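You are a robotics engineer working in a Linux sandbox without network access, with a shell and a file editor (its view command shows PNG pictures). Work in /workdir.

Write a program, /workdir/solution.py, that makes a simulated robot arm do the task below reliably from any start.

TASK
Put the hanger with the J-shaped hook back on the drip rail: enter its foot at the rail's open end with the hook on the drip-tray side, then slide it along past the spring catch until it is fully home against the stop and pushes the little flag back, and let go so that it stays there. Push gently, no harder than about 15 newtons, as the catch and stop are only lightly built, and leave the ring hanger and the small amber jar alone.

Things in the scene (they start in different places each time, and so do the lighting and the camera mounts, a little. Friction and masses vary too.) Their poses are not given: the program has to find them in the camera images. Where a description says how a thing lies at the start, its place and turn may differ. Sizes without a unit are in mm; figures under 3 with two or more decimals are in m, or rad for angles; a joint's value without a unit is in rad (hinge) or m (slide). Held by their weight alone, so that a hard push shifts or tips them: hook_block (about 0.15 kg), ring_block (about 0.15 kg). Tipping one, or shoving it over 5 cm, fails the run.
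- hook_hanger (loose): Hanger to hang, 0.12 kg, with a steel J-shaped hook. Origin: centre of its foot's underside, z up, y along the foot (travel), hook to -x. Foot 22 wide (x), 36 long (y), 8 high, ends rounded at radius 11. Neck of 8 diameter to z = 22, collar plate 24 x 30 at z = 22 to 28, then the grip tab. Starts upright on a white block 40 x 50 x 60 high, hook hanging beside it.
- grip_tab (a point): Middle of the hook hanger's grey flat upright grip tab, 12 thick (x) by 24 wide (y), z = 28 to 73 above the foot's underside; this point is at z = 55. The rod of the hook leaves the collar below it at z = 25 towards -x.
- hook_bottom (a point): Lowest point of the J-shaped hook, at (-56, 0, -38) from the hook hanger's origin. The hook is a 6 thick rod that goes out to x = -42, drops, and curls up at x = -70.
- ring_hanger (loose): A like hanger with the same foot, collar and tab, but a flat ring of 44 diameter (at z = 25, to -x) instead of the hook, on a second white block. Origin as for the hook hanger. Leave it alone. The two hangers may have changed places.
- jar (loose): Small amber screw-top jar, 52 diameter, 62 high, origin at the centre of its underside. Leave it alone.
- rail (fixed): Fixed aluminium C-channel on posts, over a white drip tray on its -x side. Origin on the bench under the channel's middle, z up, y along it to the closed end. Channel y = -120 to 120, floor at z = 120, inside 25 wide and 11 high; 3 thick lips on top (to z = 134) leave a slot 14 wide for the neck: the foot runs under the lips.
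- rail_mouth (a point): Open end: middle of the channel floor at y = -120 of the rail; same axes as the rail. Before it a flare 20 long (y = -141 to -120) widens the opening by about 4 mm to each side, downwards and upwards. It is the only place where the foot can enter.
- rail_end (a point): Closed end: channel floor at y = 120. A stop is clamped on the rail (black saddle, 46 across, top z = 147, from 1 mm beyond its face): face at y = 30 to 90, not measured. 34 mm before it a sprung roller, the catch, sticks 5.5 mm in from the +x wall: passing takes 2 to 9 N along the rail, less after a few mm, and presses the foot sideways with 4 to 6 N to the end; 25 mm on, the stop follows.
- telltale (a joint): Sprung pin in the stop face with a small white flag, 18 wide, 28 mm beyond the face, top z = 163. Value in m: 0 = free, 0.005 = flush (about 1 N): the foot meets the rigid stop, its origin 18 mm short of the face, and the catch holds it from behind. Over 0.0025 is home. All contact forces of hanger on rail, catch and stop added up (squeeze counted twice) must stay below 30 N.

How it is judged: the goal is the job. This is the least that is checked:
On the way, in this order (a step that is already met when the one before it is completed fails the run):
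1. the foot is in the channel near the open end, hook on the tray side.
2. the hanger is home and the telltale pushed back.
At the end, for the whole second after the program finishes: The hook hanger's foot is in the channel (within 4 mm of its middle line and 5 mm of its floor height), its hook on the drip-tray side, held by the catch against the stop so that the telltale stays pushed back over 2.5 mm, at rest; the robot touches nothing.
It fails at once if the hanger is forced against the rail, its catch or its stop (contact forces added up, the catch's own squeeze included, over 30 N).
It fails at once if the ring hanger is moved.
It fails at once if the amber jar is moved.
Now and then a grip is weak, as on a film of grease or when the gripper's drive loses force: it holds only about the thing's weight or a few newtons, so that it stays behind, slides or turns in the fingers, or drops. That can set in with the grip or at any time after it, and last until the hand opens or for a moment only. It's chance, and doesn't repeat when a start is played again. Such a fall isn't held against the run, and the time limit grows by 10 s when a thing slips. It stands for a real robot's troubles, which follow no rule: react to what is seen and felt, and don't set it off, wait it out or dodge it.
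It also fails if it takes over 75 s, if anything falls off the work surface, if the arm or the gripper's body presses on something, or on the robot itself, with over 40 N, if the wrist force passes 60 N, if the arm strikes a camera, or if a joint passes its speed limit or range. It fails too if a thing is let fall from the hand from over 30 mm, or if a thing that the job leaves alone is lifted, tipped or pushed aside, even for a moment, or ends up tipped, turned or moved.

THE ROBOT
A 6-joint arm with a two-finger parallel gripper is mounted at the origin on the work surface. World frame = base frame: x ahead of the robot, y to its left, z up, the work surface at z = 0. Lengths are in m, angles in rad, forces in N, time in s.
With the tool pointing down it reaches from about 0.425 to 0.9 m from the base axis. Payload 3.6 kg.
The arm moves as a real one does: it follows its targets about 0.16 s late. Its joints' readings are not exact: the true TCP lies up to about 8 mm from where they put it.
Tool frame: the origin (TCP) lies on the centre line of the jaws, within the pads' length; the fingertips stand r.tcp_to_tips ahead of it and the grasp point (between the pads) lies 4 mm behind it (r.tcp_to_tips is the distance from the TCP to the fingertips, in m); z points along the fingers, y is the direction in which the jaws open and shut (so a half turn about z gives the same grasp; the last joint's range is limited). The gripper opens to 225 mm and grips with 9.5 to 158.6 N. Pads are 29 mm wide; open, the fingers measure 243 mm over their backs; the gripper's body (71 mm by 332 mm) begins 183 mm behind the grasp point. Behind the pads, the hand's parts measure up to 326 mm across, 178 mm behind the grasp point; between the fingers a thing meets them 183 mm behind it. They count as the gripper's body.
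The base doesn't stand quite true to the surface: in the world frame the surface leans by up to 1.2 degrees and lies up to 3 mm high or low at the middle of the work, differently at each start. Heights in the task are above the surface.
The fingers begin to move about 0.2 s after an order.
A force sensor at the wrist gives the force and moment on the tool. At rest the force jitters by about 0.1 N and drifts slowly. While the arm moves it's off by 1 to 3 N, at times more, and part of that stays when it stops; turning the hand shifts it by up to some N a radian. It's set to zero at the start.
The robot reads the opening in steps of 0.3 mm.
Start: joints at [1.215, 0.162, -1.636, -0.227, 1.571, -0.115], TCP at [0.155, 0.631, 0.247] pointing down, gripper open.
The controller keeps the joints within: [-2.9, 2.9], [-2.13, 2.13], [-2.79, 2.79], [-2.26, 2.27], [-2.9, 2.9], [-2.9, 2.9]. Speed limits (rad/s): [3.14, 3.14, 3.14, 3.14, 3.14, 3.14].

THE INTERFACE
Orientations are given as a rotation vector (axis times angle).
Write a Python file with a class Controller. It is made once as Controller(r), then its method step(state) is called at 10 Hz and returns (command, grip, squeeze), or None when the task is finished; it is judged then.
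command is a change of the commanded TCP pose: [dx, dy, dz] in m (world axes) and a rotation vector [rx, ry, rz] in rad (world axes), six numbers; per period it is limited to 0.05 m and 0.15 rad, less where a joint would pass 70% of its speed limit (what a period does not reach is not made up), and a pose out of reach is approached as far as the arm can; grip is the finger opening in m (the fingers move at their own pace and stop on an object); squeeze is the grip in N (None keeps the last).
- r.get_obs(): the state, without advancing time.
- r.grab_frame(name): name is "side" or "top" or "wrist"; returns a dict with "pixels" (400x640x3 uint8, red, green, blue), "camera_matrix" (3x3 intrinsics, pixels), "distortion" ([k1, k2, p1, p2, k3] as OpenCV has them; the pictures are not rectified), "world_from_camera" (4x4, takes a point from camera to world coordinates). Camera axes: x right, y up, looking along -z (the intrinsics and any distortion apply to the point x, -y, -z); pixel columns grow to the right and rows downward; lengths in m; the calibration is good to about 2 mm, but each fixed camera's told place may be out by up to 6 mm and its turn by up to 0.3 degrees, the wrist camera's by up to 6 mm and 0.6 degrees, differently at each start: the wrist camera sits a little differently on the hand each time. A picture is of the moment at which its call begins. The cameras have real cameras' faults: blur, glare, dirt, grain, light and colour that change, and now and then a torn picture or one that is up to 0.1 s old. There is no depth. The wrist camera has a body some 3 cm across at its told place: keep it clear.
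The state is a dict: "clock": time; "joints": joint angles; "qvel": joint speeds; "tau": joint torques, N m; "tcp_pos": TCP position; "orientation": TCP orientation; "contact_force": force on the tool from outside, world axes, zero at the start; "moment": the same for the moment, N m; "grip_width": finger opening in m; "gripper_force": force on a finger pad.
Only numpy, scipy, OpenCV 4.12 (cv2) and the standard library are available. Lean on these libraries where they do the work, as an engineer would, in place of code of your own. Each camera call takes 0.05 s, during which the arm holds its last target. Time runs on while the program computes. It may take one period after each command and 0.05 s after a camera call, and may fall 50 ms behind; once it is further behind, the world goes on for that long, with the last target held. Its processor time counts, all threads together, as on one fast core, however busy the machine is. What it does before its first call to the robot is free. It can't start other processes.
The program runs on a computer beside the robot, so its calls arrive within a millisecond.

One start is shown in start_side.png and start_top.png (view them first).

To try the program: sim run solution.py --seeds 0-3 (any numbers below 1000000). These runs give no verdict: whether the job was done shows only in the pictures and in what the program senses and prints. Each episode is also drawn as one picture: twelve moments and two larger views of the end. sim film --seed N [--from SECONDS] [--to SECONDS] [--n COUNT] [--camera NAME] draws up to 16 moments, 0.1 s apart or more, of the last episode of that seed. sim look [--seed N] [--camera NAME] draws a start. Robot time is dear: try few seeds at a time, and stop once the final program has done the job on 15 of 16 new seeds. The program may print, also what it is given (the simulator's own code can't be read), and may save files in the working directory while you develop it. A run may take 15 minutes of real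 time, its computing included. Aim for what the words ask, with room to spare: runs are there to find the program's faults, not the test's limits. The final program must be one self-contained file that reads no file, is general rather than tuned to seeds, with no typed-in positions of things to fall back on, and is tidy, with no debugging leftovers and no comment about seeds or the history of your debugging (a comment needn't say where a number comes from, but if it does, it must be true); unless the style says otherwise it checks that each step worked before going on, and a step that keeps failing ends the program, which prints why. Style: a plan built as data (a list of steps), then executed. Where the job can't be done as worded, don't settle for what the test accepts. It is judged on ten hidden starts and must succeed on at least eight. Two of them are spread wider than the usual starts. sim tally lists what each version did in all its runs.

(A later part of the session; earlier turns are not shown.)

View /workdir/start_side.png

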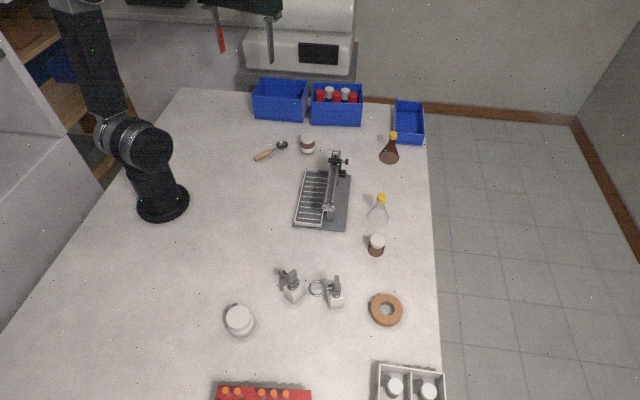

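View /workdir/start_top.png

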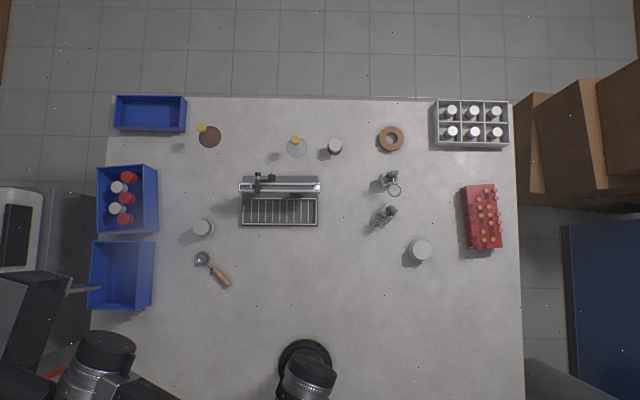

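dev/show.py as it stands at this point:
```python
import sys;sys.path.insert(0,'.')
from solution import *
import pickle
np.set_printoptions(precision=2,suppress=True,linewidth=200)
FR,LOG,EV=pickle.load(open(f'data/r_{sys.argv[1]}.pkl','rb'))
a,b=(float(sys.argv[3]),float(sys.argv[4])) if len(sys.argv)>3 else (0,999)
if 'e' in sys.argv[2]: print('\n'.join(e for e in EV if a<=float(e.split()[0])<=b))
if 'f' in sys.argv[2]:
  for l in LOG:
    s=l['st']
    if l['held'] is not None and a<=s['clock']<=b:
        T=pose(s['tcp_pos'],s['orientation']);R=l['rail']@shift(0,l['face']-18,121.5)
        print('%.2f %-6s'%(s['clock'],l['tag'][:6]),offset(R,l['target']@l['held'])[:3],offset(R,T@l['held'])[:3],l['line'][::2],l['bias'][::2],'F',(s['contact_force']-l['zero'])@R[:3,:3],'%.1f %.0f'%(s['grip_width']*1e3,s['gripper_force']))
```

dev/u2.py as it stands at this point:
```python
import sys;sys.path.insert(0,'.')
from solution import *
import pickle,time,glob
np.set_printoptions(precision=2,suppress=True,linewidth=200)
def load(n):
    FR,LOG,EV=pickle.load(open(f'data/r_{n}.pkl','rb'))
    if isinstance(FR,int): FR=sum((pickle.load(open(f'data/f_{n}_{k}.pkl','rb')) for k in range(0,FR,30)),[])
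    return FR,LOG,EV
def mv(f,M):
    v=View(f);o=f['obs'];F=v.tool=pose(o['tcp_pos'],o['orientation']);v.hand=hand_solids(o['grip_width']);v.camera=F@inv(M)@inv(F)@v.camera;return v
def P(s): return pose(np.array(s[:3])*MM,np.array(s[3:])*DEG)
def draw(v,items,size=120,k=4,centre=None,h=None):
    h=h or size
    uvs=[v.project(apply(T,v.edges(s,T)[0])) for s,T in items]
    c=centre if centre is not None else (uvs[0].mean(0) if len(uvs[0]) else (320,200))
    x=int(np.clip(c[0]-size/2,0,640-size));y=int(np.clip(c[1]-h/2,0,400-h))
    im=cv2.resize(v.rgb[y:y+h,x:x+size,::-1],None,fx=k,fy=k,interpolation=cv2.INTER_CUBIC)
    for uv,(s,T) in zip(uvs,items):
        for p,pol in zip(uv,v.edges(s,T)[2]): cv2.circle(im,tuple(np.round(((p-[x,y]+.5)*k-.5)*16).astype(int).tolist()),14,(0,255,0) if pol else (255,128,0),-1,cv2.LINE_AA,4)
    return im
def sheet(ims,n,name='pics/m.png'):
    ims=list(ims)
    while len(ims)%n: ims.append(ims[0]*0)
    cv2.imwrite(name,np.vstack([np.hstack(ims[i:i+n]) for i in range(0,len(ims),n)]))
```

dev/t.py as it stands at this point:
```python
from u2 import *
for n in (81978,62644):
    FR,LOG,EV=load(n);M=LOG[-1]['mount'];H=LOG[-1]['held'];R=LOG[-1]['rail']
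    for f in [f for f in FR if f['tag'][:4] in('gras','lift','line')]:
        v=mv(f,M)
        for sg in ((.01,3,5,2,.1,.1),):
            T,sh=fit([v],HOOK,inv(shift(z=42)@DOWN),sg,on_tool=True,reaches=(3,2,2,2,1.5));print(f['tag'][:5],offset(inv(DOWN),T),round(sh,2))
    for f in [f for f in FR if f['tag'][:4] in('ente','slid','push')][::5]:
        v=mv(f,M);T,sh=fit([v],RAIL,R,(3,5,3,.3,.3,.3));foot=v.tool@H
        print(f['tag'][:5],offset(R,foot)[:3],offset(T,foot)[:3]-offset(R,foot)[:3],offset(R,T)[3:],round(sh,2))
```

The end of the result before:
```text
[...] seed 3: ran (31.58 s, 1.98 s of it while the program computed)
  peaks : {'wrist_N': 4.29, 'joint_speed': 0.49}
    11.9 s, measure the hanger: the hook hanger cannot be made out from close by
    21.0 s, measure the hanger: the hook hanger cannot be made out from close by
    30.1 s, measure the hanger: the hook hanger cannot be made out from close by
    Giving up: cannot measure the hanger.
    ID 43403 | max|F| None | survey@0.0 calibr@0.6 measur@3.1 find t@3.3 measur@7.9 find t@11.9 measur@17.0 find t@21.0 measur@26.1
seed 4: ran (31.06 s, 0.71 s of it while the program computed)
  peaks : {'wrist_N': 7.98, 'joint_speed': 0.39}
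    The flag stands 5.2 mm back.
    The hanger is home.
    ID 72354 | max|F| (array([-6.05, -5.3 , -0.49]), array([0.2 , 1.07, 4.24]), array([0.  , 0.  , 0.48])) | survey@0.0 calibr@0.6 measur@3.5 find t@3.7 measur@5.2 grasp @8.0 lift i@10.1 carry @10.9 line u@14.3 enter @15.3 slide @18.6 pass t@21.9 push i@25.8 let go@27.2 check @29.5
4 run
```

```bash
cd /workdir; python3 dev/show.py 62644 e 14 25 | cut -c1-130; python3 dev/show.py 62644 f 17.5 24.5 | awk 'NR%2==0||NR<12' ;python3 dev/show.py 43403 e 3 12;  python3 dev/show.py 81978 f 16 28 | awk 'NR%3==0'; cat > dev/t.py <<'E'
from u2 import *
FR,LOG,EV=load(62644);M=LOG[-1]['mount'];ims=[]
for t in (14.1,18.6,18.9,21.4,21.7):
    f=min(FR,key=lambda f:abs(f['obs']['clock']-t));l=min(LOG,key=lambda l:abs(l['st']['clock']-t-.1));v=mv(f,M);ims.append(draw(v,[(HOOK,v.tool@l['held'])],130,3,(275,195),h=160))
FR,LOG,EV=load(43403)
for f in FR[6:11]: ims.append(cv2.resize(f['pixels'][0:320,170:430,::-1],None,fx=1.5,fy=1.5))
sheet(ims,5)
E
python3 dev/t.py
```

View /workdir/pics/m.png

```text
14.0 line up with the mouth ['RAIL'] [540.87 121.36  -4.18   0.75   0.5  -13.7 ] d=[ 1.32 -0.15  0.19  0.13 -0.1   0.02] 0.96
14.1 line up with the mouth ['HOOK'] [ -0.    -0.42 -41.43   0.3    0.03  -0.01] d=[-0.    0.03  0.36  0.09  0.01 -0.  ] 0.78
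15.0 enter the channel      ['HOOK'] [ -0.    -0.4  -41.26   0.31   0.04  -0.01] d=[ 0.    0.02  0.17  0.    0.01 -0.01] 0.74
15.2 enter the channel      ['HOOK'] [ -0.    -0.39 -41.26   0.3    0.04  -0.01] d=[ 0.    0.03  0.17  0.    0.01 -0.  ] 0.76
15.3 enter the channel      ['HOOK'] [ -0.    -0.38 -41.22   0.32   0.04  -0.01] d=[-0.    0.05  0.21  0.02  0.01 -0.  ] 0.74
15.5 enter the channel      ['HOOK'] [ -0.    -0.39 -41.3    0.32   0.04  -0.01] d=[ 0.    0.04  0.13  0.02  0.01 -0.  ] 0.78
15.6 enter the channel      ['HOOK'] [ -0.    -0.4  -41.3    0.31   0.04  -0.01] d=[-0.    0.03  0.13  0.    0.01 -0.  ] 0.74
15.8 enter the channel      ['HOOK'] [ -0.    -0.37 -41.25   0.29   0.04  -0.01] d=[-0.    0.05  0.18 -0.01  0.01 -0.01] 0.76
15.9 enter the channel      ['HOOK'] [ -0.    -0.37 -41.24   0.29   0.04  -0.01] d=[-0.    0.05  0.19 -0.01  0.01 -0.  ] 0.76
16.1 enter the channel      ['HOOK'] [ -0.    -0.36 -41.18   0.3    0.04  -0.01] d=[-0.    0.07  0.25 -0.01  0.01 -0.  ] 0.72
16.2 enter the channel      ['HOOK'] [ -0.    -0.39 -41.27   0.32   0.04  -0.01] d=[-0.    0.04  0.16  0.02  0.01 -0.01] 0.74
16.4 enter the channel      ['HOOK'] [ -0.    -0.37 -41.22   0.33   0.04  -0.01] d=[-0.    0.06  0.21  0.03  0.01 -0.  ] 0.74
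16.5 enter the channel      ['HOOK'] [  0.    -0.4  -41.39   0.33   0.04  -0.01] d=[ 0.    0.02  0.04  0.03  0.01 -0.  ] 0.74
16.7 enter the channel      ['HOOK'] [ -0.    -0.4  -41.36   0.35   0.04  -0.01] d=[ 0.    0.03  0.07  0.04  0.01 -0.  ] 0.76
16.8 enter the channel      ['HOOK'] [ -0.    -0.39 -41.42   0.39   0.04  -0.01] d=[ 0.    0.03  0.01  0.08  0.01 -0.  ] 0.72
17.0 enter the channel      ['HOOK'] [ -0.    -0.37 -41.46   0.44   0.04  -0.01] d=[ 0.    0.05 -0.03  0.14  0.01 -0.  ] 0.67
17.0 enter the channel      ['HOOK'] [ -0.    -0.37 -41.47   0.44   0.04  -0.01] d=[ 0.    0.05 -0.04  0.14  0.01 -0.  ] 0.67
17.1 enter the channel      ['HOOK'] [  0.    -0.46 -41.77   0.46   0.04  -0.01] d=[ 0.   -0.04 -0.34  0.15  0.01 -0.  ] 0.62
17.1 enter the channel      ['HOOK'] [  0.    -0.49 -41.89   0.47   0.04  -0.01] d=[ 0.   -0.07 -0.46  0.16  0.01 -0.  ] 0.62
17.3 enter the channel      ['HOOK'] [  0.    -0.43 -41.55   0.41   0.04  -0.01] d=[ 0.   -0.   -0.12  0.11  0.01 -0.  ] 0.52
17.3 enter the channel      ['HOOK'] [  0.    -0.43 -41.93   0.45   0.04  -0.01] d=[ 0.   -1.01 -0.5   0.14  0.01 -0.  ] 0.56
17.4 enter the channel      ['HOOK'] [  0.    -0.32 -41.41   0.46   0.04  -0.01] d=[ 0.    0.1   0.02  0.16  0.01 -0.  ] 0.64
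17.4 enter the channel      ['HOOK'] [  0.    -0.32 -41.4    0.46   0.04  -0.01] d=[ 0.    0.1   0.03  0.16  0.01 -0.  ] 0.64
17.6 enter the channel      ['HOOK'] [  0.    -0.58 -41.72   0.29   0.04  -0.01] d=[ 0.   -0.16 -0.29 -0.02  0.01 -0.  ] 0.64
17.6 enter the channel      ['HOOK'] [  0.     0.91 -46.44  -4.48   0.03  -0.01] d=[ 0.01 -0.85 -5.21 -0.78  0.   -0.  ] 0.47
17.7 enter the channel      ['HOOK'] [ -0.    -0.42 -41.16   0.31   0.04  -0.01] d=[-0.    0.01  0.27  0.01  0.01 -0.  ] 0.52
17.7 enter the channel      ['HOOK'] [ -0.    -0.4  -41.09   0.3    0.04  -0.01] d=[ 0.    0.03  0.34 -0.    0.01 -0.  ] 0.52
17.9 enter the channel      ['HOOK'] [ -0.    -0.43 -41.65   0.53   0.04  -0.01] d=[ 0.   -0.01 -0.22  0.23  0.01 -0.  ] 0.60
17.9 enter the channel      ['HOOK'] [  0.     0.79 -47.82  -4.24   0.03  -0.01] d=[ 0.01 -0.87 -6.6  -0.55  0.    0.  ] 0.53
18.0 enter the channel      ['HOOK'] [  0.    -0.49 -41.63   0.44   0.04  -0.01] d=[ 0.   -0.07 -0.2   0.14  0.01 -0.  ] 0.53
18.0 enter the channel      ['HOOK'] [  0.     0.67 -47.18  -4.04   0.03  -0.01] d=[ 0.01 -1.04 -5.97 -0.35  0.    0.  ] 0.45
18.2 slide to the catch     ['HOOK'] [  0.    -0.64 -41.12   0.12   0.04  -0.01] d=[ 0.   -0.21  0.31 -0.18  0.01 -0.  ] 0.49
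18.2 slide to the catch     ['HOOK'] [ -0.    -0.76 -34.96   2.65   0.03  -0.  ] d=[-0.    1.65  6.25 -1.65  0.01  0.  ] 0.57
18.3 slide to the catch     ['HOOK'] [  0.    -0.52 -41.51   0.49   0.04  -0.01] d=[ 0.   -0.1  -0.08  0.19  0.01 -0.  ] 0.46
18.3 slide to the catch     ['HOOK'] [  0.    -1.87 -44.38 -11.57   0.03  -0.  ] d=[ 0.01 -0.2  -4.17  0.12  0.01  0.  ] 0.36
18.5 slide to the catch     ['HOOK'] [  0.    -0.75 -41.84   0.42   0.04  -0.01] d=[ 0.   -0.32 -0.41  0.11  0.01  0.  ] 0.43
18.5 slide to the catch     ['HOOK'] [ -0.   -15.22 -42.5  -11.88   0.03  -0.  ] d=[ 0.    0.04 -2.13 -0.19  0.    0.  ] 0.34
18.6 slide to the catch     ['HOOK'] [  0.    -0.46 -41.64   0.51   0.04  -0.01] d=[ 0.   -0.04 -0.21  0.21  0.01 -0.  ] 0.57
18.6 slide to the catch     ['HOOK'] [  0.     1.21 -45.8   -4.38   0.03  -0.01] d=[ 0.01 -0.58 -4.55 -0.68  0.   -0.  ] 0.53
18.8 slide to the catch     ['HOOK'] [  0.    -0.73 -42.13   0.51   0.04  -0.01] d=[ 0.01 -0.31 -0.7   0.21  0.01  0.  ] 0.49
18.8 slide to the catch     ['HOOK'] [ -0.   -22.52 -40.38 -14.1    0.03  -0.01] d=[ 0.    0.29  0.14 -2.4   0.   -0.  ] 0.57
18.9 slide to the catch     ['HOOK'] [  0.    -0.51 -41.84   0.59   0.04  -0.01] d=[ 0.   -0.08 -0.41  0.29  0.01 -0.  ] 0.46
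18.9 slide to the catch     ['HOOK'] [ -0.    -1.07 -38.06   3.24   0.03  -0.01] d=[-0.    1.11  3.18 -1.06  0.    0.  ] 0.62
21.5 regrasp in the rail    ['HOOK'] [ -0.     0.25 -41.16  -0.36   0.     0.  ] d=[-0.    0.34  0.94 -0.36  0.    0.  ] 0.17
21.5 regrasp in the rail    ['HOOK'] [  0.   -11.81 -41.33 -13.76   0.    -0.  ] d=[ 0.   -0.25 -0.39 -1.76  0.   -0.  ] 0.41
21.6 slide to the catch     ['HOOK'] [  0.   -12.84 -41.16 -14.59   0.01  -0.01] d=[ 0.   -1.04 -0.08 -0.83  0.   -0.  ] 0.46
21.6 slide to the catch     ['HOOK'] [  0.   -14.63 -41.92 -17.88   0.01  -0.  ] d=[ 0.   -0.01 -1.37 -0.12  0.    0.  ] 0.91
21.8 slide to the catch     ['HOOK'] [  0.   -10.15 -41.65 -12.56   0.01  -0.01] d=[ 0.    1.69  0.08  1.21  0.   -0.  ] 0.26
21.8 slide to the catch     ['HOOK'] [  0.   -21.4  -41.67 -21.23   0.    -0.  ] d=[-0.    0.17 -3.11  0.54 -0.   -0.  ] 0.48
17.56 enter  [   0.01 -155.51    0.01] [  -0.04 -159.51   -0.05] [0. 0.] [0. 0.] F [ 0.05 -0.35  0.22] 11.7 50
17.71 enter  [   0.02 -152.01    0.02] [   0.21 -155.79    0.15] [0. 0.] [0. 0.] F [ 0.18 -0.83 -0.07] 11.7 50
17.86 enter  [  -0.09 -148.51   -0.06] [   0.16 -152.34    0.12] [0. 0.] [0. 0.] F [-0.26 -0.42  0.32] 11.7 50
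18.01 enter  [  -0.06 -145.93   -0.05] [  -0.04 -148.95   -0.02] [0. 0.] [0. 0.] F [-0.21 -0.43  0.2 ] 11.7 50
18.16 slide  [   0.02 -140.93    0.01] [  -0.08 -146.     -0.04] [0. 0.] [0. 0.] F [ 0.33 -0.91  0.13] 11.7 50
18.31 slide  [   0.03 -135.93    0.02] [  -0.03 -141.53   -0.02] [0. 0.] [0. 0.] F [ 0.13 -0.36  0.33] 11.7 50
18.46 slide  [   0.01 -130.93    0.01] [   0.33 -136.54    0.21] [0. 0.] [0. 0.] F [ 0.18 -0.45  0.34] 11.7 50
18.61 slide  [  -0.13 -125.93   -0.08] [   0.22 -131.59    0.13] [0. 0.] [0. 0.] F [-0.17 -0.77 -0.02] 11.7 50
18.76 slide  [  -0.09 -120.93   -0.05] [  -0.06 -126.66   -0.05] [0. 0.] [0. 0.] F [-0.37 -0.39  0.08] 11.7 50
18.91 slide  [   0.02 -115.93    0.02] [  -0.13 -121.4    -0.06] [0. 0.] [0. 0.] F [ 0.13 -0.64 -0.2 ] 11.7 50
19.06 regras [   0.02 -116.56    3.39] [  -0.03 -117.45    3.39] [0. 0.] [0. 0.] F [-0.26  0.47  0.06] 11.7 50
19.16 regras [   0.02 -116.56    3.39] [  -0.02 -116.55    3.4 ] [0. 0.] [0. 0.] F [-0.21  0.15 -0.03] 11.7 50
19.36 regras [   0.02 -116.56    3.39] [   0.57 -116.25    3.83] [0. 0.] [0. 0.] F [-0.04 -0.26  1.71] 32.9 0
19.56 regras [   0.02 -116.56    3.39] [   0.58 -116.24    3.84] [0. 0.] [0. 0.] F [-0.13 -0.05  1.42] 43.8 0
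19.76 regras [   0.01 -117.89    3.24] [   0.59 -116.24    3.84] [0. 0.] [0. 0.] F [-0.04 -0.17  1.77] 44.0 0
19.96 regras [  -0.   -123.76    2.59] [   1.09 -117.53    3.85] [0. 0.] [0. 0.] F [-0.25  0.74  1.27] 44.0 0
20.16 regras [  -0.   -125.1     2.44] [   1.55 -122.86    2.38] [0. 0.] [0. 0.] F [-0.03 -0.61  1.06] 44.0 0
20.36 regras [  -0.   -125.1     2.44] [   0.56 -124.58    2.14] [0. 0.] [0. 0.] F [-0.24 -0.23  1.61] 44.0 0
20.56 regras [  -0.   -125.1     2.44] [   0.27 -124.9     2.45] [0. 0.] [0. 0.] F [ 0.06 -0.04  1.68] 44.0 0
20.76 regras [  -0.   -125.1     2.44] [   0.17 -124.97    2.53] [0. 0.] [0. 0.] F [-0.11 -0.09  1.53] 44.0 0
20.96 regras [  -0.   -125.1     2.44] [   0.12 -124.98    2.54] [0. 0.] [0. 0.] F [ 0.16 -0.07  0.15] 44.0 0
21.16 regras [  -0.   -125.1     2.44] [   0.12 -124.99    2.53] [0. 0.] [0. 0.] F [-0.01  0.3  -0.36] 35.8 0
21.36 regras [  -0.   -125.1     2.44] [   0.1  -124.99    2.52] [0. 0.] [0. 0.] F [-1.32 -0.17  0.72] 11.7 50
21.61 slide  [  -0.05 -132.34    0.3 ] [  -0.06 -135.45   -0.82] [0. 0.] [0. 0.] F [0.04 8.   2.07] 11.7 50
21.91 regras [   0.02 -138.65   -2.06] [  -1.49 -145.02   -2.78] [0. 0.] [0.   0.22] F [  3.61  -2.24 -17.58] 11.7 50
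22.11 regras [   0.02 -138.65   -2.06] [  -0.06 -141.41   -0.88] [0. 0.] [0.   0.22] F [0.26 0.33 1.48] 20.0 0
22.31 regras [   0.02 -138.65   -2.06] [  -0.01 -141.42   -0.72] [0. 0.] [0.   0.22] F [0.07 0.19 0.26] 42.3 0
22.51 regras [   0.02 -138.65   -2.06] [  -0.   -141.42   -0.7 ] [0. 0.] [0.   0.22] F [-0.11  0.05  0.36] 44.0 0
22.71 regras [   0.02 -146.63   -2.08] [  -0.18 -145.57   -1.24] [0. 0.] [0.   0.22] F [-0.44 -1.4  -1.89] 44.0 0
22.91 regras [   0.01 -161.28   -1.64] [   1.63 -156.11    2.  ] [0. 0.] [0.   0.22] F [-0.26 -0.66  0.4 ] 44.0 0
23.11 regras [   0.   -169.07   -1.17] [   1.46 -168.49    2.94] [0. 0.] [0.   0.22] F [-0.15  0.55  0.08] 44.0 0
23.31 regras [   0.   -169.07   -1.17] [   0.97 -172.89    2.67] [0. 0.] [0.   0.22] F [-0.04  0.47  0.23] 44.0 0
23.51 regras [   0.   -169.07   -1.17] [   0.46 -172.89    1.58] [0. 0.] [0.   0.22] F [-0.1   0.04  0.28] 44.0 0
23.71 regras [   0.   -169.07   -1.17] [   0.22 -172.68    1.12] [0. 0.] [0.   0.22] F [-0.26 -0.04  0.16] 44.0 0
23.91 regras [   0.   -169.07   -1.17] [   0.13 -172.61    1.  ] [0. 0.] [0.   0.22] F [-0.14 -0.01  0.38] 44.0 0
24.11 regras [   0.   -169.07   -1.17] [   0.11 -172.6     0.99] [0. 0.] [0.   0.22] F [0.15 0.26 0.19] 44.0 0
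24.31 regras [   0.   -169.07   -1.17] [   0.1  -172.59    0.98] [0. 0.] [0.   0.22] F [ 0.09  0.07 -0.47] 22.9 0
3.1 calibrate the wrist ca [] [ 1.43  0.51 -4.28 -0.01 -0.18 -0.36] d=[-0.57 -0.49 -0.28 -0.01 -0.18 -0.36] 0.98
3.3 measure the rail       ['RAIL'] [500.13 170.42  -7.34   0.27  -0.51   2.98] d=[ 1.17 -0.73  0.66  0.26 -0.52 -0.02] 0.97
3.3 measure the rail       ['STOP'] [498.61 204.43  -7.05   0.27  -0.51   2.98] d=[0.25 0.04 0.13 0.   0.   0.  ] 0.71
5.2 find the hook hanger   ['HOOK'] [ 568.92 -260.22   50.76    0.57   -0.39  -40.33] d=[ 0.05 -0.31 -0.25  0.11  0.03 -0.31] 0.28
5.2 find the hook hanger   ['HOOK'] [ 600.84 -328.03   48.96   -1.11   -0.28   12.32] d=[ 0.22 -2.21 -1.97 -1.3   0.41 -1.65] 0.38
5.2 find the hook hanger   ['HOOK'] [ 704.26 -200.28   53.76    0.97    0.28 -107.77] d=[-0.72 -0.03  0.99 -0.1   0.38  1.25] 0.25
5.2 find the hook hanger   ['HOOK'] [ 579.87 -300.45   50.64   -0.31   -0.62   79.23] d=[-0.53  0.11 -0.25 -0.14  0.11  1.25] 0.33
5.2 find the hook hanger   ['HOOK'] [ 509.81 -286.87   49.91    0.8    -0.35 -111.66] d=[ 1.89  0.46 -0.39  0.26 -0.05  0.36] 0.25
5.2 find the hook hanger   ['HOOK'] [ 725.55 -265.75   52.15   -0.57   -0.5   123.99] d=[-0.07 -0.52 -0.32  0.    0.18  3.02] 0.33
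7.9 find the hook hanger   ['HOOK'] [378.26 230.17  51.55   0.31   0.2  -87.24] d=[-1.12  0.22 -0.39 -0.44  0.06  0.78] 0.58
7.9 find the hook hanger   ['RING'] [385.72 238.04  51.11  -0.45  -0.66 107.47] d=[-1.14 -0.32 -0.83 -0.11  0.1   0.5 ] 0.41
11.9 measure the hanger     ['HOOK'] [379.63 226.59  51.26   0.21  -0.13 -87.73] d=[-0.91 -0.13  3.87 -0.3  -0.22 -0.49] 0.33
16.26 line u [   0.  -193.4   -0. ] [   0.09 -193.19    1.06] [0. 0.] [0. 0.] F [ 0.34  0.43 -1.55] 11.7 50
16.56 line u [   0.  -193.4   -0. ] [   0.32 -193.08    0.19] [0. 0.] [0. 0.] F [ 0.32  0.21 -1.3 ] 11.7 50
16.96 enter  [   0.01 -182.9     0.35] [  -0.23 -186.5    -1.89] [0. 0.] [0. 0.] F [ 0.06 -0.47  0.32] 11.7 50
17.41 enter  [  -0.59 -173.51   -0.24] [   1.36 -176.95    1.05] [0. 0.] [0. 0.] F [ 0.02 -0.33  0.12] 11.7 50
17.86 enter  [  -0.04 -164.43    0.01] [   0.71 -168.36    0.4 ] [0. 0.] [0. 0.] F [ 0.99 -0.45  0.97] 11.7 50
18.31 enter  [  -0.05 -155.     -0.04] [   0.12 -158.83    0.09] [0. 0.] [0. 0.] F [ 0.2  -0.54  0.03] 11.7 50
18.76 enter  [  -0.11 -144.5    -0.06] [   0.2  -148.18    0.13] [0. 0.] [0. 0.] F [ 0.06 -0.57  0.26] 11.7 50
19.21 enter  [  -0.07 -134.     -0.04] [   0.16 -137.83    0.11] [0. 0.] [0. 0.] F [-0.07 -0.42  0.11] 11.7 50
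19.66 slide  [  -0.1  -124.4    -0.05] [   0.23 -128.91    0.12] [0. 0.] [0. 0.] F [-0.36 -1.01  0.31] 11.7 50
20.11 slide  [  -0.07 -109.4    -0.04] [   0.17 -114.93    0.11] [0. 0.] [0. 0.] F [ 0.01 -0.28  0.  ] 11.7 50
20.56 slide  [ -0.08 -94.4   -0.05] [  0.18 -99.94   0.11] [0. 0.] [0. 0.] F [-0.13 -0.71  0.07] 11.7 50
21.01 slide  [ -0.1  -79.4   -0.05] [  0.19 -84.8    0.11] [0. 0.] [0. 0.] F [ 0.19 -0.24  0.24] 11.7 50
21.46 slide  [ -0.07 -64.4   -0.04] [  0.23 -69.69   0.11] [0. 0.] [0. 0.] F [-0.08 -0.29  0.38] 11.7 50
21.91 slide  [ -0.08 -49.4   -0.05] [  0.13 -54.9    0.07] [0. 0.] [0. 0.] F [-0.39 -0.67  0.07] 11.7 50
22.36 slide  [  0.05 -38.     0.02] [ -0.34 -40.1   -0.1 ] [0. 0.] [0. 0.] F [0.04 0.24 0.24] 11.7 50
22.81 pass t [  0.22 -33.66   0.06] [ -0.61 -34.65  -0.18] [0. 0.] [0. 0.] F [ 0.32 -0.07  0.28] 11.7 50
23.26 pass t [  0.74 -31.11   0.22] [ -1.16 -31.26  -0.42] [0. 0.] [0.31 0.07] F [-3.99 -3.44  0.25] 11.7 50
23.71 pass t [  1.07 -28.56   0.22] [ -0.33 -29.8   -0.19] [0. 0.] [0.91 0.15] F [-4.52 -3.78  0.21] 11.7 50
24.16 pass t [  1.4  -24.51   0.41] [ -0.67 -25.47  -0.57] [0. 0.] [1.17 0.25] F [-5.32 -1.96 -0.93] 11.7 50
24.61 pass t [  1.36 -20.72   0.39] [ -0.18 -22.05  -0.06] [0. 0.] [1.34 0.38] F [-5.1  -1.45  0.29] 11.7 50
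25.06 pass t [  1.59 -16.22   0.4 ] [ -0.34 -17.63  -0.23] [0. 0.] [1.43 0.38] F [-5.23 -1.37  0.06] 11.7 50
25.51 pass t [  1.58 -11.72   0.51] [ -0.11 -13.23  -0.12] [0. 0.] [1.51 0.42] F [-4.98 -1.33 -0.05] 11.7 50
25.96 pass t [ 1.61 -7.22  0.5 ] [-0.24 -8.79 -0.21] [0. 0.] [1.52 0.42] F [-5.24 -1.21  0.12] 11.7 50
26.41 pass t [ 1.6  -2.72  0.49] [-0.18 -4.35 -0.16] [0. 0.] [1.53 0.43] F [-5.15 -1.1   0.02] 11.7 50
26.81 push i [ 1.58 -1.7   0.49] [-0.13 -1.93 -0.15] [0. 0.] [1.53 0.43] F [-4.95 -0.72  0.26] 11.7 50
27.26 push i [ 1.56 -0.8   0.48] [ 0.05 -1.07 -0.1 ] [0. 0.] [1.53 0.43] F [-5.07 -0.55 -0.19] 11.7 50
27.71 push i [1.18 0.09 0.41] [ 0.53 -0.08  0.06] [0. 0.] [1.39 0.43] F [-4.87 -3.64  0.6 ] 11.7 50
```

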